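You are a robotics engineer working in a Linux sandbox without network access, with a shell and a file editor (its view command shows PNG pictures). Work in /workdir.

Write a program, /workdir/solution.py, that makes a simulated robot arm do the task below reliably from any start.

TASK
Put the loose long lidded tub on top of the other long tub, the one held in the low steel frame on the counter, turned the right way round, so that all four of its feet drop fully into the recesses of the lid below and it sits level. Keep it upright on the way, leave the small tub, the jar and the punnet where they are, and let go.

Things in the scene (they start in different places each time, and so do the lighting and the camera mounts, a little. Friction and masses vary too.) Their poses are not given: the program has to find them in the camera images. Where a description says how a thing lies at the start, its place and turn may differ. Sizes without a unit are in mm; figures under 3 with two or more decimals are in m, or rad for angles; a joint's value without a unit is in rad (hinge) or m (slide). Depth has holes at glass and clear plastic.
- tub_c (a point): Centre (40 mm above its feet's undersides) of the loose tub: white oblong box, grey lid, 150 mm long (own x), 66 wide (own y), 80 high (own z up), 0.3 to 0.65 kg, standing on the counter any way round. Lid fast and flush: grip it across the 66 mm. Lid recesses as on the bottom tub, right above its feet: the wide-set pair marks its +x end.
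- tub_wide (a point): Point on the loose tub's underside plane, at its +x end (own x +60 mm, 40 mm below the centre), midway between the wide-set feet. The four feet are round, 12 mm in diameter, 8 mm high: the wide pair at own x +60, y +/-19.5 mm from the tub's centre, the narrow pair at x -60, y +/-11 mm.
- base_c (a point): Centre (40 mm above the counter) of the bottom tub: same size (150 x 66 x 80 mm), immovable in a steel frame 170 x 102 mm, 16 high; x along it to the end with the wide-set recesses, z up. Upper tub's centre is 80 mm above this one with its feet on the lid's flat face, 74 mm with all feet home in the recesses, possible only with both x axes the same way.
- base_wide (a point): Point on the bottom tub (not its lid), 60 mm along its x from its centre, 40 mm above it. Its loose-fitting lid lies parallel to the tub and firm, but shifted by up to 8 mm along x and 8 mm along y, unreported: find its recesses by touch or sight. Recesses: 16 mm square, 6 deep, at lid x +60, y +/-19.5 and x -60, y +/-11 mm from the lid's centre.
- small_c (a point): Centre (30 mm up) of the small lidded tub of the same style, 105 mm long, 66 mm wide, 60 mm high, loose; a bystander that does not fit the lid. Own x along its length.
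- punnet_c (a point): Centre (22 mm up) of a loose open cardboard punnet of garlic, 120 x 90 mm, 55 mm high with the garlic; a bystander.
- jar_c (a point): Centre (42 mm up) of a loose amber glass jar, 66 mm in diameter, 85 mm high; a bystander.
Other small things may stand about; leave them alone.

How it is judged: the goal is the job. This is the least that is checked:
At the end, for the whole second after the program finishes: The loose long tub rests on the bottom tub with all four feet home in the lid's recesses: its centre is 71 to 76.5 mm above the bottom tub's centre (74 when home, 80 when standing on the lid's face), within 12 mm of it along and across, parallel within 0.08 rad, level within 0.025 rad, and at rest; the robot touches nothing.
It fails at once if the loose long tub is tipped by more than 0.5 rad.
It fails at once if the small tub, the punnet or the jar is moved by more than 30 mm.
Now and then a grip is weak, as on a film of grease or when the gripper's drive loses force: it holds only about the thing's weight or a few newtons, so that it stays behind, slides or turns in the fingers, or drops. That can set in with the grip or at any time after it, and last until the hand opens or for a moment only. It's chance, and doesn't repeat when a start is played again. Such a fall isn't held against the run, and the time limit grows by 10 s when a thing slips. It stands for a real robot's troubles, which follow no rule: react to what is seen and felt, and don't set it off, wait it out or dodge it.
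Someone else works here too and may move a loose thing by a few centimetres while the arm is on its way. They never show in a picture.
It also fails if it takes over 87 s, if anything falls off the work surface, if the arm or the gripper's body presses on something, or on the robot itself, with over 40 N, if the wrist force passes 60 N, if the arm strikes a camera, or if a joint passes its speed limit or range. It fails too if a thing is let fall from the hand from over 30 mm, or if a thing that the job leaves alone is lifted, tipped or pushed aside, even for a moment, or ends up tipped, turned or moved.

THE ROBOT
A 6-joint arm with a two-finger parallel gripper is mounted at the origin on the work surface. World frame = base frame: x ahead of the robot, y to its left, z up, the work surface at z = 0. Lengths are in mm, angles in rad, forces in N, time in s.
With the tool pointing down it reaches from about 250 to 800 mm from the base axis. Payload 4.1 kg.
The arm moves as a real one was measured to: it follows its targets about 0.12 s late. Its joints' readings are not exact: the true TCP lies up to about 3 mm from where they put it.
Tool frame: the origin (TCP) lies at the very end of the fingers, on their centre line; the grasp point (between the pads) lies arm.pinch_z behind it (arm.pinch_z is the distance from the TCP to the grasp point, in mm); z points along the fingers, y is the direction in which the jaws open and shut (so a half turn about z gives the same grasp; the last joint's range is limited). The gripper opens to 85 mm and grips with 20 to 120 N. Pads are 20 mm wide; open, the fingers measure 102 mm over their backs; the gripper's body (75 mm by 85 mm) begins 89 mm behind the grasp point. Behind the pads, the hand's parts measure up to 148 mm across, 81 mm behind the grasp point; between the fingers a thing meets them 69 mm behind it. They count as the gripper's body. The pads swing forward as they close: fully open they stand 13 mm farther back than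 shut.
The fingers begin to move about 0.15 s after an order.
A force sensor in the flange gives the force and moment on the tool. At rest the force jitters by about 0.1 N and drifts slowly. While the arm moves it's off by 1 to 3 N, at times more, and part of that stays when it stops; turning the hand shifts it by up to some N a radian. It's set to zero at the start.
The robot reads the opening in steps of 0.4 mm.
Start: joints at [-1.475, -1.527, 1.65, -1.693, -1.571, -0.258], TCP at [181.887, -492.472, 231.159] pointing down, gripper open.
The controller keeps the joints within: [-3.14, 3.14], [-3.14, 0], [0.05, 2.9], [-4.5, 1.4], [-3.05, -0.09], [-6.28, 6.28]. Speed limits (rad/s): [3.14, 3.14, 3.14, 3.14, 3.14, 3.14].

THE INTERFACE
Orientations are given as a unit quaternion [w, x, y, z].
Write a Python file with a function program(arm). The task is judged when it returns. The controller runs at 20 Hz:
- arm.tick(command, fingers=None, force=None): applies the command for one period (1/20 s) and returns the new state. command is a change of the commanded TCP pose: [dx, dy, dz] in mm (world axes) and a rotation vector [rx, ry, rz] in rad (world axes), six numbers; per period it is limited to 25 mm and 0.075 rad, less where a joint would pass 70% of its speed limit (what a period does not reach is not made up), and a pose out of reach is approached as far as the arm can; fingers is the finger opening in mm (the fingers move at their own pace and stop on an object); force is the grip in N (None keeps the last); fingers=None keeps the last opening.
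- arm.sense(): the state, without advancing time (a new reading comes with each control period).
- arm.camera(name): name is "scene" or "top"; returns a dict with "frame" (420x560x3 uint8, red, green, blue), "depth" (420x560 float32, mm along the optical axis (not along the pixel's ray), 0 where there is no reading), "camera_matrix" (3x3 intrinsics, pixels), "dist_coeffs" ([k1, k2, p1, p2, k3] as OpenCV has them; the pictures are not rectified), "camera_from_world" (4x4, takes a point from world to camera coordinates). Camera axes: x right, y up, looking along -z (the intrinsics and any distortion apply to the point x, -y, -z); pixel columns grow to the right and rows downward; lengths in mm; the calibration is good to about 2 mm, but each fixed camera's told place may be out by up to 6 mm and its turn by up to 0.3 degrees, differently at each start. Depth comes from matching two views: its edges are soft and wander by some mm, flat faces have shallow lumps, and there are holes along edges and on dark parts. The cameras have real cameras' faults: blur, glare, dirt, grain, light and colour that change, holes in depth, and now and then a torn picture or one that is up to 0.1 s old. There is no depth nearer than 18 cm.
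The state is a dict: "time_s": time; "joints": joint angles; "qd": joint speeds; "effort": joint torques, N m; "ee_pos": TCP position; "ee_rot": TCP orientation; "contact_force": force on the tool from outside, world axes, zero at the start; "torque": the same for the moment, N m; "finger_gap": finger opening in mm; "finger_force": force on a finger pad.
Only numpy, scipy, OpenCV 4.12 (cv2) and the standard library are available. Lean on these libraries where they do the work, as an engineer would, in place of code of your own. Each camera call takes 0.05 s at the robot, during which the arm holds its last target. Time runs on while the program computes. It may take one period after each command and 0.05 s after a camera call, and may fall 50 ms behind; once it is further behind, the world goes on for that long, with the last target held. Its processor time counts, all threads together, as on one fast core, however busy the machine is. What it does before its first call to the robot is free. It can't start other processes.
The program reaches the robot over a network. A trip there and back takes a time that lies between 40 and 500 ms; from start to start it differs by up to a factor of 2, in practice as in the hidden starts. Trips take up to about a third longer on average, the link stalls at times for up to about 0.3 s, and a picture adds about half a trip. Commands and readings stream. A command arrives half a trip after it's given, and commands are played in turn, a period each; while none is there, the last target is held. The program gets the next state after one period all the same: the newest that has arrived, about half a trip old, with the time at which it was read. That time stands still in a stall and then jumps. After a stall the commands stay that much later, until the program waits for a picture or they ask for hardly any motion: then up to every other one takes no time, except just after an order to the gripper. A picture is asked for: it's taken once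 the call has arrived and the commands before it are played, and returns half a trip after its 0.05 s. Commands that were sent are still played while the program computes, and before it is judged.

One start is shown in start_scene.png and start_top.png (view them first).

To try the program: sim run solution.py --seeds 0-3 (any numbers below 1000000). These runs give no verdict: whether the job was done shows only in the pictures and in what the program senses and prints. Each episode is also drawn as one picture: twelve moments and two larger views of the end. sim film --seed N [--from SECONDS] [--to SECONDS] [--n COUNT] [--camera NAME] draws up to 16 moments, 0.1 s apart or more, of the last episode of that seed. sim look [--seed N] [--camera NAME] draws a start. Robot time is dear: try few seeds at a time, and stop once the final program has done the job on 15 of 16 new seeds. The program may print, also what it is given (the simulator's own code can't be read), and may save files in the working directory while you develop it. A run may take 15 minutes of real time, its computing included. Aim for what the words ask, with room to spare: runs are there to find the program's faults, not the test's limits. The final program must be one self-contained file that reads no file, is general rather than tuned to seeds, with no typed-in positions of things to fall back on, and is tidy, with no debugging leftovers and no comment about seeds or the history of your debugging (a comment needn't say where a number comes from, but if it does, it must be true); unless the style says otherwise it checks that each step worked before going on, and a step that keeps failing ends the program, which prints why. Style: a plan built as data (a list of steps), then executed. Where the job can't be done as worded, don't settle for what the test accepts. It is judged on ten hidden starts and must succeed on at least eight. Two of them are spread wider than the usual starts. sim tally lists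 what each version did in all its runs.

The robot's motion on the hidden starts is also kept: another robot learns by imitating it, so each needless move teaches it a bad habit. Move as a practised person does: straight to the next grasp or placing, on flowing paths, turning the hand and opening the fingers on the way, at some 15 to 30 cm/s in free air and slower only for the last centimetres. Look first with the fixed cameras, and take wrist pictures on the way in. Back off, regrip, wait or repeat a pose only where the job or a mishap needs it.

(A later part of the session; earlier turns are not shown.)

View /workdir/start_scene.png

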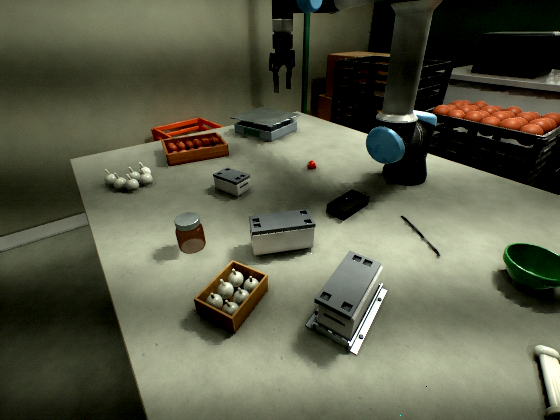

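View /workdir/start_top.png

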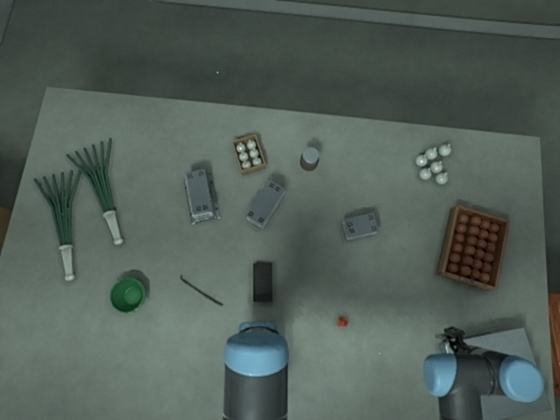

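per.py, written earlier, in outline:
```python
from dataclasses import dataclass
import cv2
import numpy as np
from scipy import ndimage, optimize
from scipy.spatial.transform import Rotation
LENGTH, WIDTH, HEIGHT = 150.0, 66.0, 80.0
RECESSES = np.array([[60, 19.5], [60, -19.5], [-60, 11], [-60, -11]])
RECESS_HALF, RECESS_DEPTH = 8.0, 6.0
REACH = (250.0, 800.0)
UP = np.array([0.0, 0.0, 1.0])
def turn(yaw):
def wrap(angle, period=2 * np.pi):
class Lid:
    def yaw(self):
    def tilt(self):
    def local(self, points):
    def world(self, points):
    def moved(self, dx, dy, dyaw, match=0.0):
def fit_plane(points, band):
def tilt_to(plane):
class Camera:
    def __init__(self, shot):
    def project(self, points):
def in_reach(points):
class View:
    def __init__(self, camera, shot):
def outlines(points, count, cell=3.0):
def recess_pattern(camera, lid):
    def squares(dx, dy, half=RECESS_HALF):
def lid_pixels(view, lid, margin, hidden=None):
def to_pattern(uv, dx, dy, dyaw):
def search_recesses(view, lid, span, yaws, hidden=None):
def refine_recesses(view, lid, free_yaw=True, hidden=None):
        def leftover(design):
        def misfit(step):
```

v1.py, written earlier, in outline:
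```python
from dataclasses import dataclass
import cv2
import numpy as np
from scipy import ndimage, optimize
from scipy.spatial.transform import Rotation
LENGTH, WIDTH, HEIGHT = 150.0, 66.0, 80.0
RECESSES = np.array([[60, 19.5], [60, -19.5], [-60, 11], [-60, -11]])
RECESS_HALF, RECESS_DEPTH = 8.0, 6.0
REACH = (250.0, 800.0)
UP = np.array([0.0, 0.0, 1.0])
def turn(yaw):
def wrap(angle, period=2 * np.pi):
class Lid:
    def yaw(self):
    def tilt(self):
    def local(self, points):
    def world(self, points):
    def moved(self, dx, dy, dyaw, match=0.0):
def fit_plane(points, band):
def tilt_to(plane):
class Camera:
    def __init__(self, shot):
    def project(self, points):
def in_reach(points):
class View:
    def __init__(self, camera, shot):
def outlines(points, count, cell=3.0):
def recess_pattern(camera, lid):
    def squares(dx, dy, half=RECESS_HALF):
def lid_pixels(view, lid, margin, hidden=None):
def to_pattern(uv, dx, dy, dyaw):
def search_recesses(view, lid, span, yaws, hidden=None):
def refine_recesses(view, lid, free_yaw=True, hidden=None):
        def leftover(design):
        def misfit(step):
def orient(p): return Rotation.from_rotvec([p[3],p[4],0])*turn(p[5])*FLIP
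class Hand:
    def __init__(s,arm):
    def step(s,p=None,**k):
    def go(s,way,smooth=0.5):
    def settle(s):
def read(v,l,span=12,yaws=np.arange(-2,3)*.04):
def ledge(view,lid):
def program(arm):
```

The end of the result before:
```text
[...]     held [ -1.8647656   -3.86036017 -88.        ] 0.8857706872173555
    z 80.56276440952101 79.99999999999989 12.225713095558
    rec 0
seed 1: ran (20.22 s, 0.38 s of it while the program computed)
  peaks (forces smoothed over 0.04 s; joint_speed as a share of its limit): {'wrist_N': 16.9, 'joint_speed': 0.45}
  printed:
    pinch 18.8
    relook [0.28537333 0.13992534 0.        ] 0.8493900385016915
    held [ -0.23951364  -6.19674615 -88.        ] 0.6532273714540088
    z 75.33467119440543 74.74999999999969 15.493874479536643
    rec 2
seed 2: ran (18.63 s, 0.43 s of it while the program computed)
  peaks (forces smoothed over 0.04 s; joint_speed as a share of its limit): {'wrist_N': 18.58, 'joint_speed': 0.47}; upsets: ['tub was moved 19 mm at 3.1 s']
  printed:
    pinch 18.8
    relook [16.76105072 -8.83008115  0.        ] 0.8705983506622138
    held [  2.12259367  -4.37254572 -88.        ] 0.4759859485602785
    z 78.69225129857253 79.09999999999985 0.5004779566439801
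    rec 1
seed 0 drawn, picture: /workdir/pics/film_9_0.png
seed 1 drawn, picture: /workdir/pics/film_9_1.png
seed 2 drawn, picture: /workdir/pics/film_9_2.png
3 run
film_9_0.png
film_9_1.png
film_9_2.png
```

```bash
cd /workdir; cat > show.py <<'E'
import pickle,sys,numpy as np
log,pics=pickle.load(open(f'rec/r{sys.argv[1]}.pkl','rb'))
p=log[0][3]['ee_pos'].copy();at={}
for n,i,s,c in pics:at.setdefault(i,[]).append(n)
a,b,st=map(int,sys.argv[2:5])
for i,(c,f,F,s) in enumerate(log):
    p+=c[:3]
    if i in at:print('   PIC',at[i])
    if a<=i<b and (i%st==0 or f is not None):print(i,'%.2f'%s['time_s'],'cmd',p.round(1),'ee',s['ee_pos'].round(1),'F',s['contact_force'].round(1),'T',s['torque'].round(2),'gap %.1f ff %.1f'%(s['finger_gap'],s['finger_force']),f or '')
E
python3 show.py 0 50 400 2; python3 show.py 2 250 400 2;  python3 show.py 1 230 400 2
cat > crop.py <<'E'
import pickle,sys,numpy as np,cv2
from per import *
rows=[]
for k in sys.argv[1:]:
    log,pics=pickle.load(open(f'rec/r{k}.pkl','rb'));r=[]
    for n,i,s,c in pics[2:]:
        cam=Camera([p[3] for p in pics if p[0]==n][0]);u,v=cam.project(np.r_[s['ee_pos'][:2],110 if s['ee_pos'][2]>100 else 60][None])[0]
        r.append(cv2.resize(cv2.getRectSubPix(c['frame'][...,::-1].copy(),(110,110),(u,v)),None,fx=3,fy=3,interpolation=cv2.INTER_CUBIC))
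    r=(r+[r[0]*0]*8)[:6];rows.append(np.hstack(r))
cv2.imwrite('a.png',np.vstack(rows))
E
python3 crop.py 0 2 1
```

View /workdir/a.png

View /workdir/pics/film_9_2.png

```text
   PIC ['top', 'scene']
   PIC ['scene', 'top']
50 3.77 cmd [535.5 -67.9 114.4] ee [535.5 -67.9 115. ] F [-2.9  0.1 -0.2] T [-0.01  0.11  0.01] gap 85.5 ff 0.0 
52 3.87 cmd [535.5 -67.9 107. ] ee [535.5 -67.9 115. ] F [-2.9  0.  -0.2] T [-0.01  0.09  0.02] gap 85.5 ff 0.0 
54 3.97 cmd [535.5 -67.9  94.1] ee [535.6 -67.9 114. ] F [-2.8  0.1  0.1] T [0.01 0.08 0.02] gap 85.5 ff 0.0 
56 4.05 cmd [535.5 -67.9  82. ] ee [535.7 -68.  109.8] F [-2.1  0.3  0.7] T [0.01 0.08 0.01] gap 85.5 ff 0.0 
58 4.17 cmd [535.5 -67.9  70. ] ee [535.7 -68.   97.4] F [-2.5 -0.3 -0.1] T [0.01 0.07 0.01] gap 85.5 ff 0.0 
60 4.28 cmd [535.5 -67.9  58. ] ee [535.6 -68.   84.3] F [-2.   0.2  0.4] T [-0.    0.07  0.01] gap 85.5 ff 0.0 
62 4.36 cmd [535.5 -67.9  46.2] ee [535.6 -67.9  74.3] F [-2.2  0.  -0.5] T [0.   0.07 0.01] gap 85.5 ff 0.0 
64 4.47 cmd [535.5 -67.9  38. ] ee [535.6 -67.9  61.3] F [-2.1  0.5 -0. ] T [0.   0.06 0.01] gap 85.5 ff 0.0 
66 4.57 cmd [535.5 -67.9  36.2] ee [535.5 -67.9  49.6] F [-1.7  0.1 -0.5] T [-0.01  0.07  0.02] gap 85.5 ff 0.0 
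68 4.67 cmd [535.5 -67.9  36.2] ee [535.3 -67.9  40.7] F [-2.2 -0.1 -1.2] T [0.02 0.08 0.01] gap 85.5 ff 0.0 
70 4.77 cmd [535.5 -67.9  36.2] ee [535.3 -67.9  37.1] F [-2.3 -0.3 -0.6] T [-0.    0.07  0.02] gap 85.5 ff 0.0 
72 4.87 cmd [535.5 -67.9  36.2] ee [535.4 -67.9  36.3] F [-2.3 -0.1 -0. ] T [-0.01  0.08  0.02] gap 85.5 ff 0.0 40
74 4.97 cmd [535.5 -67.9  36.2] ee [535.5 -67.9  36.2] F [-2.3  0.  -0.4] T [0.01 0.08 0.01] gap 85.5 ff 0.0 
76 5.06 cmd [535.5 -67.9  36.2] ee [535.5 -67.9  36.2] F [-2.3  0.1 -0.3] T [-0.01  0.07  0.  ] gap 85.5 ff 0.0 
78 5.17 cmd [535.5 -67.9  36.2] ee [535.5 -67.9  36.2] F [-2.4 -0.3 -0.3] T [-0.01  0.07  0.01] gap 74.6 ff 0.0 
80 5.27 cmd [535.5 -67.9  36.2] ee [535.8 -68.1  36.9] F [-6.3  0.6  9.4] T [0.3  1.34 0.02] gap 63.7 ff 65.5 
82 5.37 cmd [535.5 -67.9  36.2] ee [535.8 -68.1  36.9] F [-5.7  0.5 11. ] T [0.13 1.24 0.02] gap 63.7 ff 65.4 
84 5.47 cmd [535.5 -67.9  36.2] ee [535.8 -68.1  36.9] F [-6.1  0.5 10.8] T [0.13 1.24 0.03] gap 63.7 ff 65.4 
86 5.58 cmd [535.5 -67.9  36.2] ee [535.8 -68.1  36.9] F [-5.9  0.6 10.5] T [0.11 1.23 0.04] gap 63.7 ff 65.4 
88 5.67 cmd [535.5 -67.9  36.2] ee [535.8 -68.1  36.9] F [-5.8  0.6 10.9] T [0.12 1.23 0.03] gap 63.7 ff 65.4 
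90 5.77 cmd [535.5 -67.9  36.2] ee [535.8 -68.1  36.9] F [-6.   0.5 10.6] T [0.13 1.24 0.03] gap 63.7 ff 65.4 
92 5.86 cmd [535.5 -67.9  36.2] ee [535.8 -68.1  36.9] F [-5.9  0.7 10.9] T [0.13 1.24 0.03] gap 63.7 ff 65.4 
   PIC ['scene']
94 6.18 cmd [535.5 -67.9  36.8] ee [535.8 -68.1  36.9] F [-6.1  0.5 10.9] T [0.12 1.25 0.03] gap 63.7 ff 65.4 
96 6.29 cmd [535.5 -67.9  40.8] ee [535.8 -68.1  36.9] F [-5.2  0.   9.1] T [0.06 1.   0.03] gap 63.7 ff 65.4 
98 6.41 cmd [535.5 -67.9  50.8] ee [535.4 -67.9  37.2] F [-2.1  0.  -4.9] T [0.01 0.09 0.02] gap 63.7 ff 66.6 
100 6.50 cmd [535.5 -67.9  66.8] ee [535.  -67.8  39.5] F [-2.6 -0.  -5.5] T [-0.02  0.08  0.01] gap 63.7 ff 66.7 
102 6.61 cmd [535.5 -67.9  86.2] ee [535.  -67.7  48.2] F [-2.3  0.2 -6.2] T [-0.01  0.07  0.02] gap 63.7 ff 66.7 
104 6.69 cmd [535.5 -68.  106.2] ee [535.1 -67.8  59.7] F [-0.9  0.3 -5.4] T [0.   0.06 0.02] gap 63.7 ff 66.7 
106 6.81 cmd [535.5 -69.6 124.9] ee [535.3 -67.8  80.6] F [-1.9 -0.5 -5.3] T [-0.    0.07  0.01] gap 63.7 ff 66.7 
108 6.89 cmd [535.5 -76.3 139.5] ee [535.4 -68.   96.9] F [-2.2 -0.2 -3.5] T [0.02 0.08 0.01] gap 63.7 ff 66.7 
110 7.00 cmd [535.5 -90.8 147.9] ee [535.5 -69.2 117.6] F [-2.2  0.9 -4.4] T [0.09 0.06 0.  ] gap 63.7 ff 66.7 
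112 7.10 cmd [ 535.6 -112.1  150.8] ee [535.6 -74.4 133.5] F [-2.1  1.8 -3.4] T [0.19 0.07 0.01] gap 63.7 ff 66.7 
114 7.21 cmd [ 535.6 -136.7  151.2] ee [535.7 -87.5 144.7] F [-2.6  1.6 -3.7] T [0.2  0.08 0.01] gap 63.7 ff 66.7 
116 7.29 cmd [ 535.6 -161.7  151.2] ee [ 535.7 -103.1  148.8] F [-3.3  0.8 -4.4] T [ 0.12  0.1  -0.  ] gap 63.7 ff 66.6 
118 7.41 cmd [ 535.7 -186.7  151.2] ee [ 535.7 -129.9  150.6] F [-3.   1.1 -4.2] T [0.04 0.08 0.02] gap 63.7 ff 66.6 
120 7.49 cmd [ 535.7 -211.7  151.2] ee [ 535.7 -150.4  150.8] F [-3.   1.1 -3.4] T [0.03 0.09 0.02] gap 63.7 ff 66.6 
122 7.60 cmd [ 535.8 -236.1  151. ] ee [ 535.7 -177.4  150.8] F [-2.6  0.3 -4.8] T [-0.01  0.08  0.01] gap 63.7 ff 66.6 
124 7.70 cmd [ 535.8 -257.   149.3] ee [ 535.8 -202.4  150.8] F [-3.2  0.5 -5.2] T [-0.02  0.11  0.02] gap 63.7 ff 66.6 
126 7.80 cmd [ 535.8 -270.8  144.9] ee [ 535.8 -226.9  150.7] F [-3.1 -0.  -4.2] T [-0.09  0.1   0.01] gap 63.7 ff 66.6 
128 7.90 cmd [ 535.8 -276.9  137.8] ee [ 535.8 -248.9  149.4] F [-3.3 -0.2 -3.6] T [-0.18  0.1   0.03] gap 63.7 ff 66.6 
130 8.00 cmd [ 535.8 -278.2  130.7] ee [ 535.7 -265.1  145.8] F [-4.1 -1.2 -3.7] T [-0.22  0.13  0.04] gap 63.7 ff 66.6 
132 8.10 cmd [ 535.8 -278.3  126.2] ee [ 535.6 -274.   139.7] F [-3.3 -0.8 -3.9] T [-0.19  0.11  0.03] gap 63.7 ff 66.6 
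134 8.19 cmd [ 535.8 -278.3  124.5] ee [ 535.6 -277.1  133.3] F [-3.6 -0.7 -4.2] T [-0.11  0.12  0.02] gap 63.7 ff 66.6 
136 8.29 cmd [ 535.8 -278.3  124.2] ee [ 535.5 -277.9  127.8] F [-3.6 -0.6 -4.5] T [-0.04  0.11  0.03] gap 63.7 ff 66.6 
138 8.40 cmd [ 535.8 -278.3  124.2] ee [ 535.5 -278.   124.8] F [-4.  -0.5 -4.3] T [-0.02  0.13  0.03] gap 63.7 ff 66.6 
   PIC ['scene', 'top']
140 8.93 cmd [ 535.8 -278.3  124.1] ee [ 535.6 -278.1  123.8] F [-3.8 -0.4 -4.2] T [-0.02  0.11  0.02] gap 63.7 ff 66.6 
142 9.03 cmd [ 535.4 -279.2  123. ] ee [ 535.6 -278.1  123.8] F [-3.5 -0.5 -4.1] T [-0.02  0.12  0.01] gap 63.7 ff 66.6 
144 9.14 cmd [ 534.6 -280.9  120.8] ee [ 535.5 -278.3  123.5] F [-3.4 -0.1 -3.7] T [-0.    0.12  0.03] gap 63.7 ff 66.6 
146 9.22 cmd [ 534.1 -281.9  119.4] ee [ 535.2 -278.9  122.7] F [-3.9 -0.6 -3.9] T [0.02 0.12 0.03] gap 63.7 ff 66.6 
148 9.34 cmd [ 534.  -282.1  119.2] ee [ 534.5 -280.5  120.7] F [-3.  -0.1 -4.3] T [-0.03  0.1   0.02] gap 63.7 ff 66.6 
150 9.43 cmd [ 534.  -282.1  119.2] ee [ 534.  -281.4  119.5] F [-3.9 -0.6 -4.4] T [-0.07  0.15  0.03] gap 63.7 ff 66.6 
152 9.53 cmd [ 534.  -282.1  119.2] ee [ 533.8 -281.8  118.9] F [-3.2 -0.7 -4.8] T [-0.04  0.12  0.01] gap 63.7 ff 66.6 
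154 9.63 cmd [ 534.  -282.1  119.2] ee [ 533.8 -281.9  118.8] F [-3.5 -0.5 -4.5] T [-0.03  0.12  0.02] gap 63.7 ff 66.6 
156 9.71 cmd [ 534.  -282.1  119.2] ee [ 533.7 -282.   118.8] F [-3.5 -0.6 -4.5] T [-0.02  0.13  0.02] gap 63.7 ff 66.6 
158 9.83 cmd [ 534.  -282.1  119.2] ee [ 533.8 -281.9  118.8] F [-3.6 -0.8 -4.3] T [-0.04  0.12  0.03] gap 63.7 ff 66.6 
160 9.93 cmd [ 534.  -282.1  119.2] ee [ 533.8 -282.   118.8] F [-3.7 -0.6 -4.5] T [-0.04  0.11  0.02] gap 63.7 ff 66.6 
162 10.04 cmd [ 534.  -282.1  119.2] ee [ 533.8 -282.   118.8] F [-3.7 -0.7 -4.3] T [-0.03  0.12  0.03] gap 63.7 ff 66.6 
164 10.14 cmd [ 534.  -282.1  119.2] ee [ 533.8 -282.   118.8] F [-3.8 -0.6 -4.3] T [-0.04  0.12  0.03] gap 63.7 ff 66.6 
166 10.24 cmd [ 534.  -282.1  119.2] ee [ 533.8 -282.   118.8] F [-3.5 -0.8 -4.2] T [-0.04  0.12  0.03] gap 63.7 ff 66.6 
168 10.34 cmd [ 534.  -282.1  119.2] ee [ 533.8 -282.   118.8] F [-3.5 -0.7 -4.4] T [-0.03  0.11  0.02] gap 63.7 ff 66.6 
170 10.44 cmd [ 534.  -282.1  119.2] ee [ 533.8 -282.   118.8] F [-3.6 -0.6 -4.2] T [-0.02  0.12  0.01] gap 63.7 ff 66.6 
172 10.54 cmd [ 534.  -282.1  119.2] ee [ 533.8 -282.   118.8] F [-3.5 -0.6 -4.4] T [-0.04  0.12  0.  ] gap 63.7 ff 66.6 
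174 10.64 cmd [ 534.  -282.1  119.2] ee [ 533.7 -282.   118.8] F [-3.7 -0.8 -4.5] T [-0.03  0.12  0.02] gap 63.7 ff 66.6 
176 10.73 cmd [ 534.  -282.1  118.9] ee [ 533.8 -282.   118.8] F [-3.6 -0.7 -4.7] T [-0.04  0.13  0.02] gap 63.7 ff 66.6 
178 10.83 cmd [ 534.  -282.1  118.6] ee [ 533.7 -282.   118.8] F [-3.6 -0.8 -4.3] T [-0.03  0.11  0.02] gap 63.7 ff 66.6 
180 10.93 cmd [ 534.  -282.1  118.3] ee [ 533.8 -282.   118.6] F [-3.7 -0.6 -4.6] T [-0.02  0.12  0.04] gap 63.7 ff 66.6 
182 11.03 cmd [ 534.  -282.1  118. ] ee [ 533.8 -282.   118.3] F [-3.6 -0.7 -4.5] T [-0.03  0.12  0.04] gap 63.7 ff 66.6 
184 11.12 cmd [ 534.  -282.1  117.7] ee [ 533.8 -282.   118. ] F [-3.7 -0.8 -4.6] T [-0.04  0.13  0.02] gap 63.7 ff 66.6 
186 11.22 cmd [ 534.  -282.1  117.4] ee [ 533.7 -281.9  117.8] F [-4.1 -0.4 -5.1] T [-0.03  0.14  0.02] gap 63.7 ff 66.6 
188 11.32 cmd [ 534.  -282.1  117.1] ee [ 533.8 -282.   117.5] F [-4.2 -0.7 -4.8] T [-0.04  0.15  0.01] gap 63.7 ff 66.6 
190 11.41 cmd [ 534.  -282.1  116.8] ee [ 533.7 -281.9  117.2] F [-3.9 -0.8 -4.6] T [-0.03  0.14  0.02] gap 63.7 ff 66.6 
192 11.53 cmd [ 534.  -282.1  116.5] ee [ 533.8 -282.   117. ] F [-5.2  0.4 -0.4] T [0.24 0.48 0.02] gap 63.7 ff 66.8 
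194 11.62 cmd [ 534.  -282.1  116.2] ee [ 533.9 -282.   116.9] F [-5.7  1.   2. ] T [0.38 0.63 0.02] gap 63.7 ff 67.1 
196 11.74 cmd [ 534.  -282.1  116.2] ee [ 533.9 -282.1  116.8] F [-6.3  1.5  5. ] T [0.58 0.9  0.  ] gap 63.7 ff 67.4 
198 11.84 cmd [ 534.  -282.1  116.2] ee [ 534.  -282.1  116.8] F [-7.   1.9  7.4] T [0.73 1.09 0.01] gap 63.7 ff 67.6 
200 11.94 cmd [ 534.  -282.1  116.2] ee [ 534.  -282.1  116.8] F [-7.   2.6  7.8] T [0.78 1.14 0.  ] gap 63.7 ff 67.7 
202 12.03 cmd [ 534.  -282.1  116.2] ee [ 534.  -282.1  116.8] F [-6.9  2.2  7.8] T [0.77 1.16 0.01] gap 63.7 ff 67.7 
204 12.14 cmd [ 534.  -282.1  116.2] ee [ 534.  -282.1  116.8] F [-7.   2.3  7.7] T [0.78 1.14 0.01] gap 63.7 ff 67.7 
   PIC ['scene']
205 12.43 cmd [ 534.  -282.1  116.2] ee [ 534.  -282.1  116.8] F [-7.1  2.4  7.8] T [0.78 1.16 0.  ] gap 63.7 ff 67.7 85
206 12.46 cmd [ 534.  -282.1  116.2] ee [ 534.  -282.1  116.8] F [-7.2  2.4  7.7] T [0.78 1.17 0.01] gap 63.7 ff 67.7 
208 12.57 cmd [ 534.  -282.1  116.2] ee [ 534.  -282.1  116.8] F [-6.9  2.4  7.7] T [0.77 1.16 0.01] gap 63.7 ff 67.7 
210 12.68 cmd [ 534.  -282.1  116.2] ee [ 533.9 -282.1  116.4] F [-3.8 -0.6 -0.5] T [-0.02  0.16  0.03] gap 68.4 ff 0.0 
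212 12.78 cmd [ 534.  -282.1  116.2] ee [ 534.  -282.1  116.2] F [-3.4 -0.3  0.2] T [-0.01  0.1   0.04] gap 84.1 ff 0.0 
214 12.88 cmd [ 534.  -282.1  116.2] ee [ 534.  -282.1  116.2] F [-3.4 -0.2 -0.1] T [-0.01  0.11  0.03] gap 85.2 ff 0.0 
216 12.98 cmd [ 534.  -282.1  116.2] ee [ 534.  -282.1  116.2] F [-3.4 -0.3 -0. ] T [-0.02  0.11  0.02] gap 85.2 ff 0.0 
218 13.07 cmd [ 534.  -282.1  116.2] ee [ 534.  -282.1  116.2] F [-3.1 -0.3 -0.2] T [-0.01  0.11  0.02] gap 85.2 ff 0.0 
220 13.16 cmd [ 534.  -282.1  116.4] ee [ 534.  -282.1  116.2] F [-3.4 -0.5 -0.1] T [-0.01  0.11  0.03] gap 85.2 ff 0.0 
222 13.27 cmd [ 534.  -282.1  118.7] ee [ 534.  -282.1  116.2] F [-3.3 -0.3 -0.2] T [-0.    0.1   0.02] gap 85.2 ff 0.0 
224 13.38 cmd [ 534.  -282.1  127. ] ee [ 533.9 -282.1  116.4] F [-3.3 -0.2 -0.4] T [-0.01  0.12  0.01] gap 85.2 ff 0.0 
226 13.47 cmd [ 534.  -282.1  142. ] ee [ 533.9 -282.1  118.4] F [-4.1 -0.3 -0.7] T [-0.02  0.13  0.02] gap 85.2 ff 0.0 
228 13.55 cmd [ 534.  -282.1  161.1] ee [ 533.8 -282.   122.9] F [-3.7 -0.2 -1.5] T [-0.03  0.14  0.03] gap 85.2 ff 0.0 
230 13.68 cmd [ 534.  -282.1  178.7] ee [ 533.9 -282.1  139.6] F [-3.3 -0.4 -1. ] T [-0.04  0.13  0.02] gap 85.2 ff 0.0 
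232 13.78 cmd [ 534.  -282.1  190.5] ee [ 534.  -282.2  157.4] F [-3.7 -0.4  0. ] T [-0.01  0.12  0.02] gap 85.2 ff 0.0 
234 13.87 cmd [ 534.  -282.1  195.4] ee [ 534.1 -282.3  172.1] F [-4.5 -0.2  0.1] T [-0.01  0.15  0.03] gap 85.2 ff 0.0 
236 13.97 cmd [ 534.  -282.1  196.2] ee [ 534.2 -282.3  185.8] F [-4.3 -0.4  1.1] T [-0.01  0.14  0.03] gap 85.2 ff 0.0 
238 14.08 cmd [ 534.  -282.1  196.2] ee [ 534.1 -282.3  193.9] F [-3.8 -0.4  0.6] T [-0.02  0.13  0.03] gap 85.2 ff 0.0 
240 14.17 cmd [ 534.  -282.1  196.2] ee [ 534.1 -282.2  195.7] F [-3.7 -0.3  0.1] T [-0.02  0.12  0.02] gap 85.2 ff 0.0 
   PIC ['top', 'scene']
   PIC ['scene', 'top']
   PIC ['scene']
   PIC ['scene', 'top']
250 14.57 cmd [ 505.6 -114.2  114.4] ee [ 505.4 -114.   114.8] F [ 1.   5.7 -4.9] T [ 0.16 -0.3   0.07] gap 63.7 ff 67.0 
252 14.67 cmd [ 505.6 -114.2  114.1] ee [ 505.4 -114.   114.5] F [ 1.5  5.8 -4.9] T [ 0.18 -0.32  0.07] gap 63.7 ff 67.0 
254 14.77 cmd [ 505.6 -114.2  113.8] ee [ 505.4 -114.   114.2] F [ 1.5  5.8 -4.8] T [ 0.18 -0.33  0.07] gap 63.7 ff 67.0 
256 14.86 cmd [ 505.6 -114.2  113.5] ee [ 505.4 -114.   113.9] F [ 1.6  5.9 -4.8] T [ 0.15 -0.31  0.08] gap 63.7 ff 67.0 
258 14.96 cmd [ 505.6 -114.2  113.2] ee [ 505.4 -114.   113.6] F [ 1.4  5.9 -4.9] T [ 0.17 -0.32  0.08] gap 63.7 ff 67.0 
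260 15.06 cmd [ 505.6 -114.2  112.9] ee [ 505.4 -114.   113.3] F [ 1.6  5.7 -4.9] T [ 0.17 -0.33  0.07] gap 63.7 ff 67.0 
262 15.16 cmd [ 505.6 -114.2  112.6] ee [ 505.4 -114.   113. ] F [ 1.3  5.5 -4.6] T [ 0.18 -0.33  0.06] gap 63.7 ff 67.0 
264 15.26 cmd [ 505.6 -114.2  112.3] ee [ 505.4 -114.   112.7] F [ 1.6  5.5 -5.2] T [ 0.18 -0.33  0.07] gap 63.7 ff 67.0 
266 15.35 cmd [ 505.6 -114.2  112. ] ee [ 505.4 -114.   112.5] F [ 1.6  5.5 -4.8] T [ 0.17 -0.34  0.06] gap 63.7 ff 67.0 
268 15.46 cmd [ 505.6 -114.2  111.7] ee [ 505.4 -114.   112.1] F [ 1.7  5.3 -4.4] T [ 0.2  -0.36  0.06] gap 63.7 ff 67.0 
270 15.53 cmd [ 505.6 -114.2  111.4] ee [ 505.5 -114.   112. ] F [ 1.9  6.3 -3. ] T [ 0.39 -0.36  0.03] gap 63.7 ff 67.0 
272 15.67 cmd [ 505.6 -114.2  111.1] ee [ 505.7 -114.   111.8] F [ 1.9  7.2 -0.2] T [ 0.66 -0.32 -0.02] gap 63.7 ff 67.3 
274 15.77 cmd [ 505.6 -114.2  111. ] ee [ 505.8 -114.   111.6] F [1.7 8.4 3. ] T [ 0.89 -0.13 -0.03] gap 63.7 ff 67.7 
276 15.86 cmd [ 505.6 -114.2  111. ] ee [ 505.8 -114.   111.6] F [-0.9  9.1  7.2] T [ 1.11  0.48 -0.01] gap 63.7 ff 68.2 
278 15.96 cmd [ 505.6 -114.2  111. ] ee [ 505.9 -114.   111.5] F [-2.   9.2  9.8] T [1.15 0.73 0.03] gap 63.7 ff 68.4 
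280 16.07 cmd [ 505.6 -114.2  111. ] ee [ 505.9 -114.   111.5] F [-2.2  9.2 10. ] T [1.14 0.8  0.05] gap 63.7 ff 68.4 
282 16.17 cmd [ 505.6 -114.2  111. ] ee [ 505.9 -114.   111.5] F [-2.   9.1 10.2] T [1.14 0.8  0.05] gap 63.7 ff 68.4 
   PIC ['scene']
284 16.53 cmd [ 505.6 -114.2  111. ] ee [ 505.9 -114.   111.5] F [-2.1  9.3 10. ] T [1.16 0.8  0.04] gap 63.7 ff 68.5 85
286 16.63 cmd [ 505.6 -114.2  111. ] ee [ 505.9 -114.   111.5] F [-2.   9.1  9.9] T [1.15 0.8  0.05] gap 63.7 ff 68.5 
288 16.71 cmd [ 505.6 -114.2  111. ] ee [ 505.9 -114.   111.5] F [-2.1  9.2  9.9] T [1.15 0.79 0.05] gap 63.7 ff 68.4 
290 16.83 cmd [ 505.6 -114.2  111. ] ee [ 505.6 -114.2  111. ] F [ 0.2  4.8 -0.1] T [ 0.02 -0.02  0.09] gap 74.6 ff 0.0 
292 16.93 cmd [ 505.6 -114.2  111. ] ee [ 505.6 -114.2  111. ] F [0.2 5.  0. ] T [ 0.03 -0.01  0.07] gap 84.8 ff 0.0 
294 17.04 cmd [ 505.6 -114.2  111. ] ee [ 505.6 -114.2  111. ] F [ 0.1  4.6 -0.1] T [ 0.01 -0.    0.07] gap 85.2 ff 0.0 
296 17.13 cmd [ 505.6 -114.2  111. ] ee [ 505.6 -114.2  111. ] F [0.  4.8 0.2] T [ 0.02 -0.01  0.07] gap 85.2 ff 0.0 
298 17.23 cmd [ 505.6 -114.2  111. ] ee [ 505.6 -114.2  111. ] F [0.3 4.8 0.4] T [ 0.01 -0.01  0.08] gap 85.2 ff 0.0 
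300 17.34 cmd [ 505.6 -114.2  111.8] ee [ 505.6 -114.2  111. ] F [ 0.1  4.8 -0.1] T [ 0.   -0.01  0.08] gap 85.2 ff 0.0 
302 17.44 cmd [ 505.6 -114.2  116.7] ee [ 505.6 -114.2  111. ] F [0.2 4.9 0.1] T [ 0.02 -0.    0.09] gap 85.2 ff 0.0 
304 17.52 cmd [ 505.6 -114.2  128.5] ee [ 505.6 -114.2  111.3] F [ 0.5  4.8 -0.3] T [ 0.02 -0.01  0.08] gap 85.2 ff 0.0 
306 17.63 cmd [ 505.6 -114.2  146.1] ee [ 505.5 -114.2  114.8] F [ 0.4  5.2 -1.1] T [0.02 0.01 0.09] gap 85.2 ff 0.0 
308 17.74 cmd [ 505.6 -114.2  165.1] ee [ 505.5 -114.2  122.5] F [ 0.5  6.2 -1.4] T [0.02 0.01 0.09] gap 85.2 ff 0.0 
310 17.83 cmd [ 505.6 -114.2  180.2] ee [ 505.5 -114.2  134.6] F [ 0.7  5.6 -0.7] T [ 0.03 -0.03  0.09] gap 85.2 ff 0.0 
312 17.93 cmd [ 505.6 -114.2  188.4] ee [ 505.7 -114.3  152.2] F [ 0.4  6.2 -0.1] T [ 0.03 -0.01  0.09] gap 85.2 ff 0.0 
314 18.03 cmd [ 505.6 -114.2  190.8] ee [ 505.9 -114.4  169.5] F [0.8 5.7 0.2] T [0.03 0.   0.1 ] gap 85.2 ff 0.0 
316 18.13 cmd [ 505.6 -114.2  191. ] ee [ 505.9 -114.4  182.2] F [0.8 5.4 0.4] T [ 0.03 -0.01  0.09] gap 85.2 ff 0.0 
318 18.23 cmd [ 505.6 -114.2  191. ] ee [ 505.8 -114.3  188.6] F [0.5 4.8 0.5] T [0.02 0.   0.09] gap 85.2 ff 0.0 
320 18.33 cmd [ 505.6 -114.2  191. ] ee [ 505.7 -114.3  190.5] F [ 0.7  4.8 -0.2] T [ 0.02 -0.    0.07] gap 85.2 ff 0.0 
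   PIC ['top', 'scene']
   PIC ['scene', 'top']
   PIC ['scene']
   PIC ['scene', 'top']
230 13.14 cmd [594.1 278.8 119. ] ee [593.8 278.8 118.5] F [-1.9 -0.1 -5.6] T [-0.01 -0.04  0.03] gap 63.7 ff 67.0 
232 13.25 cmd [594.1 278.8 118.7] ee [593.8 278.8 118.5] F [-2.1  0.1 -5.1] T [-0.02 -0.05  0.02] gap 63.7 ff 67.0 
234 13.34 cmd [594.1 278.8 118.4] ee [593.8 278.8 118.3] F [-1.8 -0.2 -5.5] T [-0.02 -0.06  0.04] gap 63.7 ff 67.0 
236 13.44 cmd [594.1 278.8 118.1] ee [593.8 278.8 118.1] F [-2.1 -0.3 -5.6] T [-0.   -0.05  0.04] gap 63.7 ff 67.0 
238 13.54 cmd [594.1 278.8 117.8] ee [593.8 278.8 117.8] F [-2.6 -0.1 -5.5] T [ 0.   -0.06  0.04] gap 63.7 ff 67.0 
240 13.64 cmd [594.1 278.8 117.5] ee [593.8 278.8 117.5] F [-1.8  0.1 -5.7] T [-0.02 -0.05  0.01] gap 63.7 ff 67.0 
242 13.74 cmd [594.1 278.8 117.2] ee [593.8 278.8 117.2] F [-1.9 -0.1 -6.1] T [-0.   -0.05  0.03] gap 63.7 ff 67.0 
244 13.84 cmd [594.1 278.8 116.9] ee [593.8 278.8 116.9] F [-1.7 -0.1 -6. ] T [-0.01 -0.04  0.02] gap 63.7 ff 67.0 
246 13.94 cmd [594.1 278.8 116.6] ee [593.8 278.7 116.6] F [-1.4 -0.3 -5. ] T [-0.09 -0.03  0.03] gap 63.7 ff 67.0 
248 14.05 cmd [594.1 278.8 116.3] ee [593.9 278.7 116.4] F [-1.3 -0.5 -3.4] T [-0.15  0.03  0.06] gap 63.7 ff 67.1 
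250 14.15 cmd [594.1 278.8 116. ] ee [594.  278.7 116.2] F [-1.4 -0.7 -2.3] T [-0.22  0.06  0.05] gap 63.7 ff 67.2 
252 14.24 cmd [594.1 278.8 115.7] ee [594.  278.7 116.1] F [-1.4 -0.9 -1.3] T [-0.3   0.09  0.07] gap 63.7 ff 67.3 
254 14.34 cmd [594.1 278.8 115.4] ee [594.1 278.7 115.9] F [-1.3 -0.9 -0.4] T [-0.35  0.14  0.1 ] gap 63.7 ff 67.5 
256 14.44 cmd [594.1 278.8 115.3] ee [594.2 278.7 115.7] F [-1.2 -1.4  1.2] T [-0.41  0.18  0.09] gap 63.7 ff 67.6 
258 14.54 cmd [594.1 278.8 115.3] ee [594.2 278.7 115.5] F [-2.8  2.2 -5.9] T [ 0.8  -0.05 -0.12] gap 63.7 ff 67.0 
260 14.64 cmd [594.1 278.8 115.3] ee [594.  279.1 114.9] F [ 0.   3.3 -5. ] T [ 0.93 -0.65 -0.18] gap 63.7 ff 67.1 
262 14.74 cmd [594.1 278.8 115.3] ee [594.  279.1 114.9] F [ 0.   3.  -4.8] T [ 0.9  -0.63 -0.16] gap 63.7 ff 67.1 
264 14.85 cmd [594.1 278.8 115.3] ee [594.  279.1 114.9] F [-0.1  2.9 -5. ] T [ 0.9  -0.63 -0.17] gap 63.7 ff 67.1 
   PIC ['scene']
266 15.11 cmd [594.1 278.8 115.3] ee [594.  279.1 114.9] F [-0.   3.  -5.1] T [ 0.91 -0.64 -0.17] gap 63.7 ff 67.1 85
268 15.22 cmd [594.1 278.8 115.3] ee [594.  279.1 114.9] F [ 0.1  2.7 -4.9] T [ 0.9  -0.64 -0.17] gap 63.7 ff 67.1 
270 15.31 cmd [594.1 278.8 115.3] ee [594.  279.1 114.8] F [-0.4  3.9 -2.6] T [ 0.92 -0.6  -0.1 ] gap 66.2 ff 4.6 
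272 15.41 cmd [594.1 278.8 115.3] ee [594.1 278.9 115.2] F [-1.7  0.1  0.8] T [ 0.01 -0.01  0.02] gap 80.8 ff 0.0 
274 15.51 cmd [594.1 278.8 115.3] ee [594.1 278.9 115.3] F [-1.9  0.5  0.7] T [ 0.01 -0.02  0.02] gap 84.8 ff 0.0 
276 15.62 cmd [594.1 278.8 115.3] ee [594.1 278.8 115.3] F [-1.8  0.5  0.6] T [ 0.   -0.04  0.03] gap 85.2 ff 0.0 
278 15.71 cmd [594.1 278.8 115.3] ee [594.1 278.9 115.3] F [-1.7  0.2  0.5] T [ 0.01 -0.02  0.03] gap 85.2 ff 0.0 
280 15.82 cmd [594.1 278.8 115.3] ee [594.1 278.8 115.3] F [-1.7  0.4  0.6] T [ 0.01 -0.04  0.02] gap 85.2 ff 0.0 
282 15.92 cmd [594.1 278.8 116.1] ee [594.1 278.8 115.3] F [-2.1  0.4  0.8] T [ 0.   -0.02  0.02] gap 85.2 ff 0.0 
284 16.02 cmd [594.1 278.8 121.1] ee [594.1 278.8 115.4] F [-1.9 -0.2  0.9] T [ 0.   -0.03  0.02] gap 85.2 ff 0.0 
286 16.10 cmd [594.1 278.8 132.8] ee [594.1 278.8 116.7] F [-2.2  0.4 -0.3] T [-0.01 -0.02  0.03] gap 85.2 ff 0.0 
288 16.20 cmd [594.1 278.8 150.4] ee [594.  278.8 122. ] F [-2.  -0.5 -1.3] T [-0.01 -0.02  0.03] gap 85.2 ff 0.0 
290 16.30 cmd [594.1 278.8 169.5] ee [594.  278.8 133.5] F [-1.8  0.5 -0.7] T [-0.01 -0.03  0.03] gap 85.2 ff 0.0 
292 16.41 cmd [594.1 278.8 184.5] ee [594.2 278.9 151.9] F [-1.9 -0.2 -0.5] T [-0.02 -0.02  0.03] gap 85.2 ff 0.0 
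294 16.51 cmd [594.1 278.8 192.8] ee [594.4 278.9 169.9] F [-2.1 -0.8  0.1] T [-0.02 -0.02  0.03] gap 85.2 ff 0.0 
296 16.61 cmd [594.1 278.8 195.2] ee [594.4 278.9 184. ] F [-2.3  0.2  0.3] T [-0.02 -0.02  0.02] gap 85.2 ff 0.0 
298 16.71 cmd [594.1 278.8 195.3] ee [594.4 278.9 191.9] F [-2.4 -0.3  0.1] T [-0.   -0.03  0.03] gap 85.2 ff 0.0 
300 16.79 cmd [594.1 278.8 195.3] ee [594.3 278.9 194.5] F [-2.2 -0.6 -0.3] T [-0.02 -0.03  0.02] gap 85.2 ff 0.0 
302 16.79 cmd [594.1 278.8 195.3] ee [594.3 278.9 194.5] F [-2.2 -0.6 -0.3] T [-0.02 -0.03  0.02] gap 85.2 ff 0.0
```

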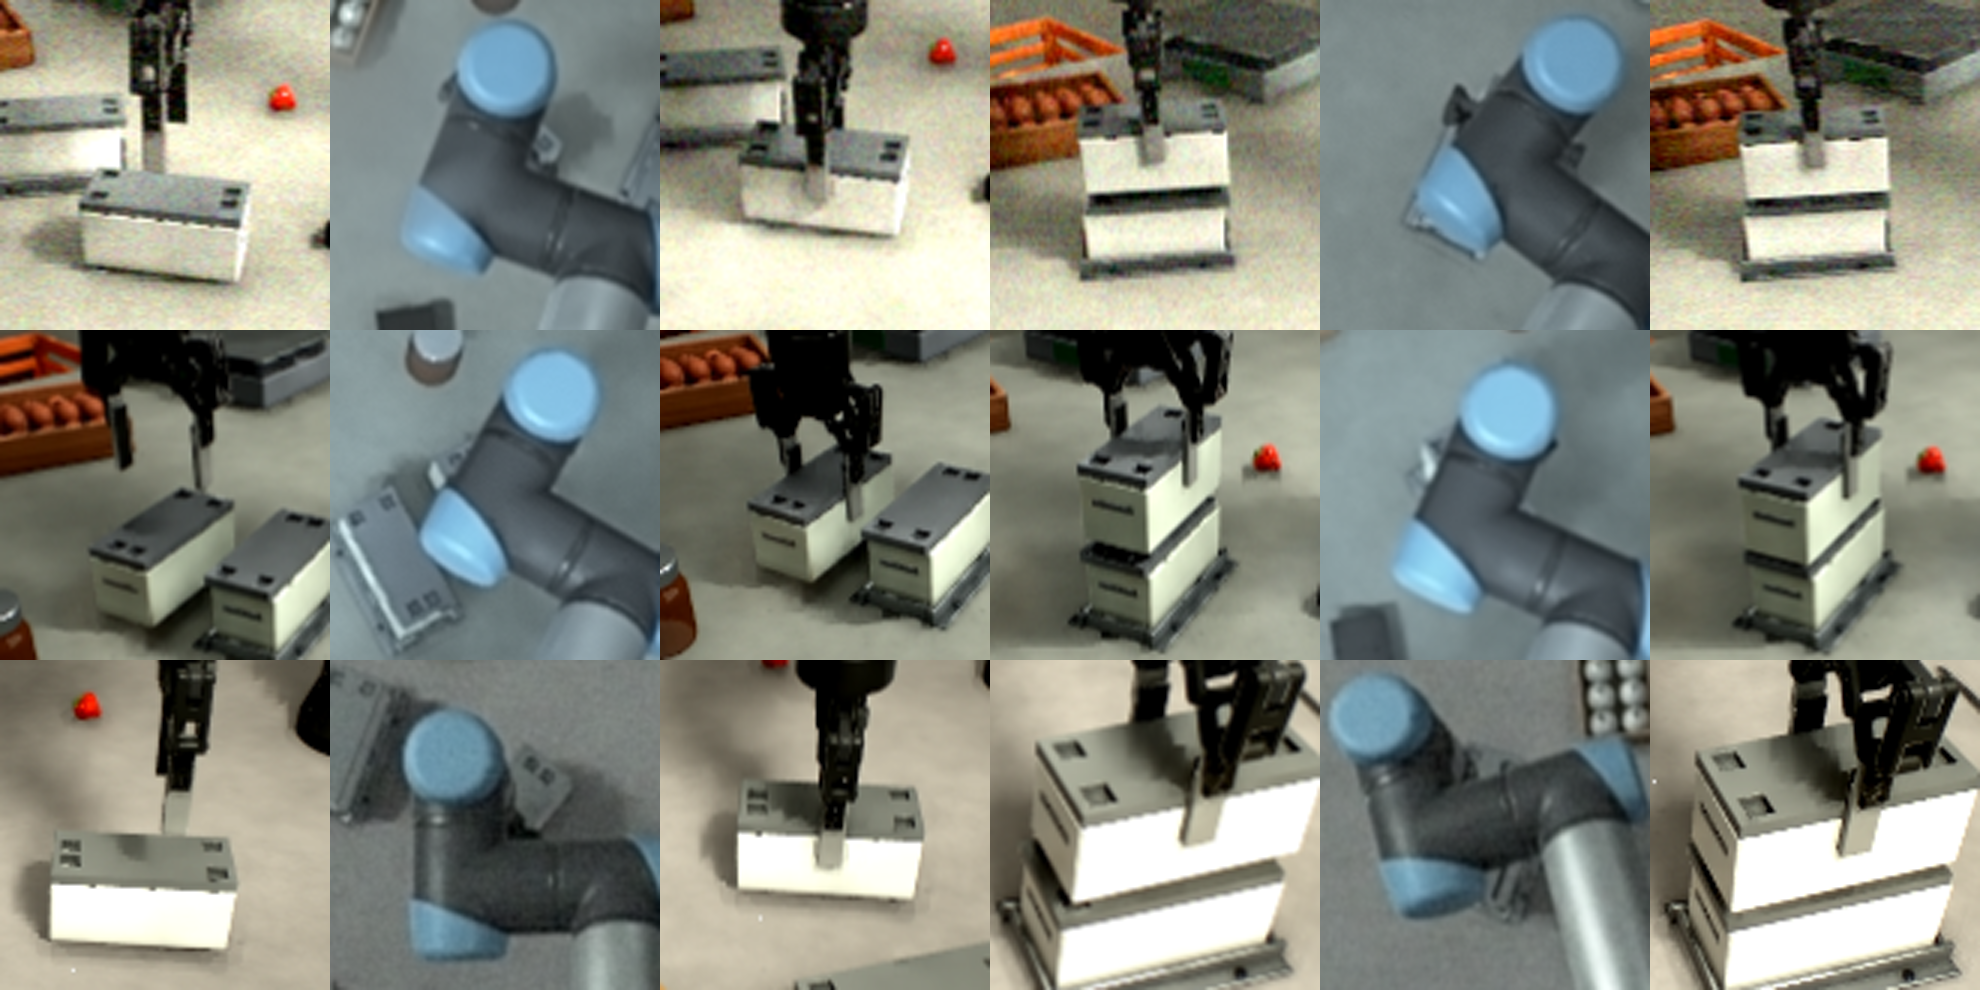

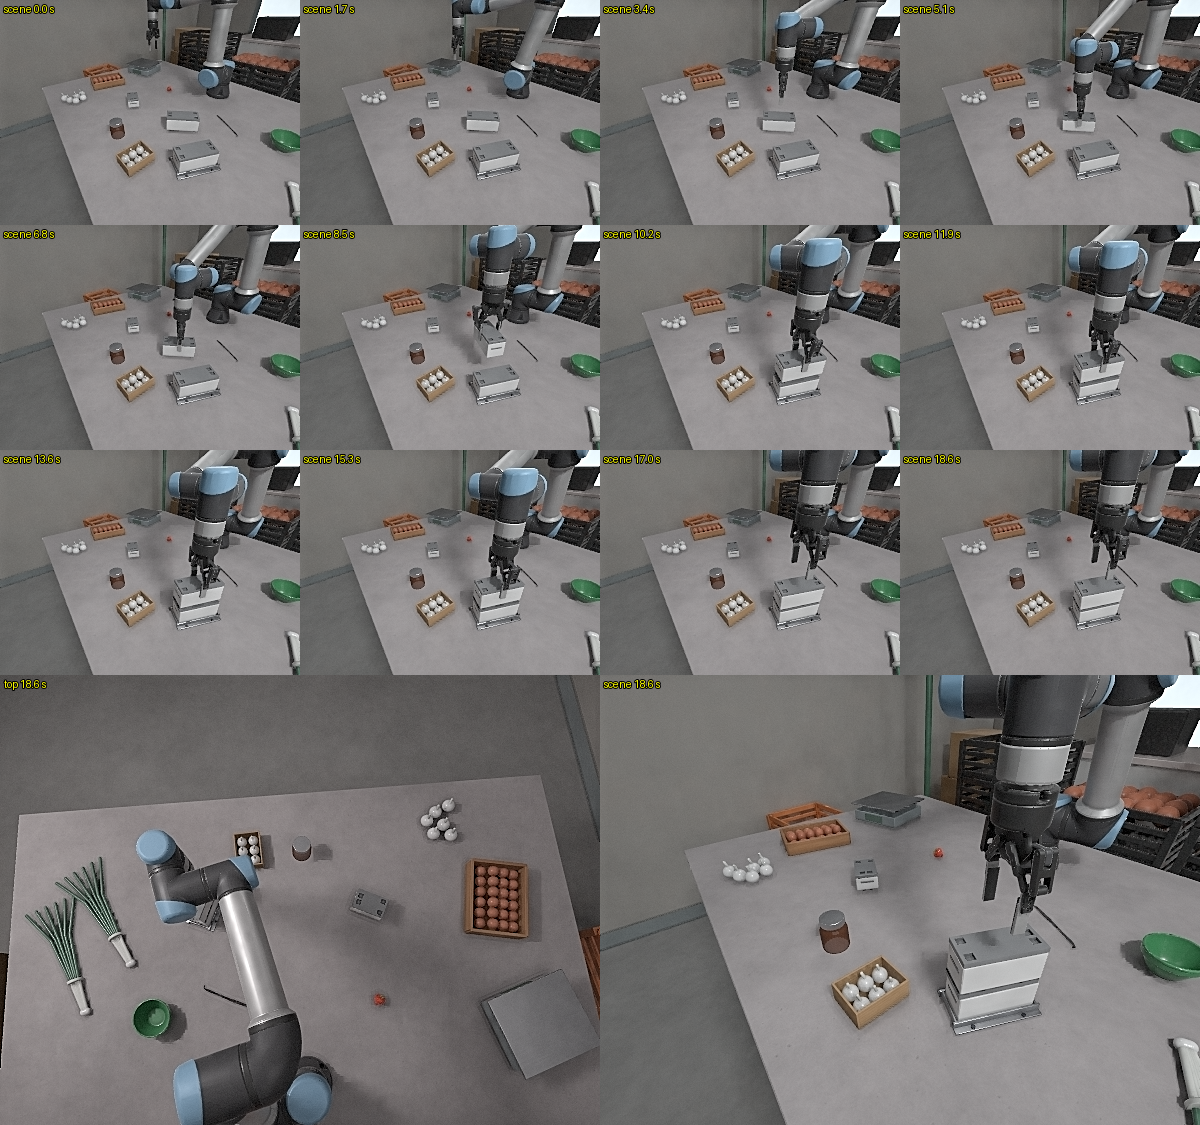

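```bash
cd /workdir; cat > t4.py <<'E'
import pickle,sys
from v1 import *
BOX=[((-16,-58,-75),(16,-28,0)),((-16,28,-75),(16,58,0)),((-23,-76,-130),(23,-30,-62)),((-23,30,-130),(23,76,-62)),((-42,-45,-400),(42,45,-82))]
def shade(st):
    R=Rotation.from_quat(st['ee_rot'],scalar_first=True).as_matrix()
    def hidden(pts,eye):
        p=(pts-st['ee_pos']+off3)@R;d=(eye-pts)@R
        out=np.zeros(p.shape[:-1],bool)
        for lo,hi in BOX:
            a,b=(np.array(lo)-p)/d,(np.array(hi)-p)/d
            out|=np.maximum(np.minimum(a,b).max(-1),0)<np.maximum(a,b).min(-1)
        return out
    return hidden
def walls(v,l):
    q=l.local(v.points);e=l.local(v.camera.origin);q=q[(q[:,2]<-15)&(q[:,2]>-60)]
    s=q[(abs(q[:,0])>25)&(abs(q[:,0])<65)&(abs(q[:,1]-33*np.sign(e[1]))<10)]
    t=q[(abs(q[:,1])<24)&(abs(q[:,0]-75*np.sign(e[0]))<10)]
    return 'side %d %.1f end %d %.1f'%(len(s),np.median(abs(s[:,1]))-33,len(t),np.median(abs(t[:,0]))-75)
def dz(v,l):
    q=l.local(v.points);q=q[(abs(q[:,0])>25)&(abs(q[:,0])<66)&(abs(q[:,1])<24)&(abs(q[:,2])<6)]
    return 'dz %d %.1f %.1f'%(len(q),np.median(q[q[:,0]>0,2]),np.median(q[q[:,0]<0,2]))
import warnings;warnings.simplefilter('ignore')
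rows=[]
for k in(0,2,1):
    log,pics=pickle.load(open(f'rec/r{k}.pkl','rb'))
    S={n:c for n,i,s,c in pics[:2]};C={n:Camera(S[n]) for n in S};V={n:View(C[n],S[n]) for n in S}
    p=V['top'].points;p=p[(p[:,2]>68)&(p[:,2]<100)];p=p[in_reach(p)&(p[:,0]>300)]
    L=[{n:read(V[n],Lid(np.array([x,y,80.]),turn(a))) for n in V} for x,y,a in outlines(p,2)]
    L.sort(key=lambda l:ledge(V['scene'],l['scene']));tub,base=L
    off3=-(tub['top'].pos-tub['scene'].pos)/2*-1
    B=base['scene'];print('rec',k,'base',B.pos.round(1),B.yaw,base['top'].yaw,dz(V['scene'],B),'ray',B.local(C['scene'].origin).round())
    print(' rest',dz(V['scene'],tub['scene']),walls(V['scene'],tub['scene']))
    sc=[x for x in pics if x[0]=='scene'][2:];zg=sc[0][2]['ee_pos'][2];r_=[]
    for j,(n,i,s,c) in enumerate(sc):
        v=View(C['scene'],c);x=Rotation.from_quat(s['ee_rot'],scalar_first=True).apply([1,0,0]);y=np.arctan2(x[1],x[0])
        ref=B if j else tub['scene'];y=ref.yaw+wrap(y-ref.yaw,np.pi)
        g=Lid(np.r_[(s['ee_pos']-off3)[:2],80+s['ee_pos'][2]-zg if j<3 else (160 if k==0 else 154)],turn(y));h=shade(s)
        r=refine_recesses(v,search_recesses(v,g,12,[0],h),False,h);r2=refine_recesses(v,r,True,h)
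        print('  ',j,'z',g.pos[2].round(1),'inhand',g.local(r.pos)[:2].round(1),'vs base',B.local(r.pos)[:2].round(1),round(r.match,2),'yaw',round(wrap(r2.yaw-r.yaw)*60,1),dz(v,r),walls(v,r))
        u,w=np.meshgrid(np.arange(-100,100,.5),np.arange(55,-55,-.5));W=r.world(np.dstack([u,w,0*u]))
        im=cv2.remap(c['frame'][...,::-1],C['scene'].project(W).astype(np.float32),None,cv2.INTER_CUBIC);im[h(W,C['scene'].origin),2]=150
        for a,b in RECESSES:cv2.rectangle(im,(int(200+2*a-16),int(110-2*b-16)),(int(200+2*a+16),int(110-2*b+16)),(0,255,0))
        r_.append(im)
    rows.append(np.hstack(r_))
cv2.imwrite('a.png',np.vstack(rows))
E
python3 t4.py
```

View /workdir/a.png

```text
rec 0 base [ 533.  -279.1   80. ] -0.48083826928380624 -0.4892874642612485 dz 166 0.1 -1.7 ray [-11. 864. 426.]
 rest dz 247 -0.5 -0.2 side 371 -0.6 end 24 -2.9
   0 z 80.0 inhand [ 0.1 -0.5] vs base [-97.3 185.8] 0.84 yaw -0.4 dz 241 0.3 0.5 side 368 0.4 end 27 -2.2
   1 z 166.9 inhand [0.2 1.5] vs base [-0.   1.5] 0.89 yaw -0.6 dz 159 -0.9 -2.3 side 355 -1.7 end 5 -4.8
   2 z 159.9 inhand [0.3 1.9] vs base [ 0.5 -2.4] 0.88 yaw 0.5 dz 159 -0.3 -1.6 side 355 -1.6 end 7 -4.0
   3 z 160.0 inhand [0.4 1.5] vs base [ 0.5 -2.8] 0.87 yaw -0.5 dz 146 0.0 -1.2 side 350 -1.4 end 10 -3.0
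rec 2 base [ 507.4 -109.9   80. ] 0.4572592058278537 0.4490004223359654 dz 220 -0.3 -1.3 ray [632. 336. 395.]
 rest dz 203 -0.6 -0.1 side 190 -0.8 end 172 -0.6
   0 z 80.0 inhand [8.6 0.2] vs base [  -3.6 -122.8] 0.74 yaw -0.1 dz 152 0.4 -0.2 side 173 2.6 end 162 7.6
   1 z 166.5 inhand [0.8 4.5] vs base [0.6 4.8] 0.72 yaw -1.2 dz 190 -0.6 -0.6 side 187 -1.3 end 265 -0.6
   2 z 154.3 inhand [-6.3  1.2] vs base [-8.9 -4.2] 0.83 yaw 0.6 dz 187 -0.9 -0.4 side 170 2.2 end 234 7.0
   3 z 154.0 inhand [-3.5  2.6] vs base [-6.5 -2.8] 0.88 yaw 0.0 dz 216 -0.9 -0.6 side 176 1.0 end 248 4.6
rec 1 base [589.7 283.3  80. ] -0.41191922334586567 -0.4021649958317831 dz 778 -0.6 -0.0 ray [237. 338. 420.]
 rest dz 339 -0.7 0.3 side 455 -1.1 end 6 -0.7
   0 z 80.0 inhand [ 0.6 -2.7] vs base [ -21.7 -211.4] 0.62 yaw 0.9 dz 349 -0.0 0.5 side 457 -2.9 end 14 -1.1
   1 z 166.6 inhand [-4.6  2.3] vs base [-4.9  2.1] 0.81 yaw 0.9 dz 505 -0.7 0.1 side 744 -2.2 end 226 -0.2
   2 z 158.0 inhand [-9.8 -3. ] vs base [-6.3 -6.1] 0.61 yaw 0.8 dz 485 -0.6 -0.7 side 721 3.5 end 228 4.4
   3 z 154.0 inhand [-5.7  3.6] vs base [-2.   0.4] 0.88 yaw -0.5 dz 697 -0.2 -0.1 side 722 -0.6 end 219 0.5
```

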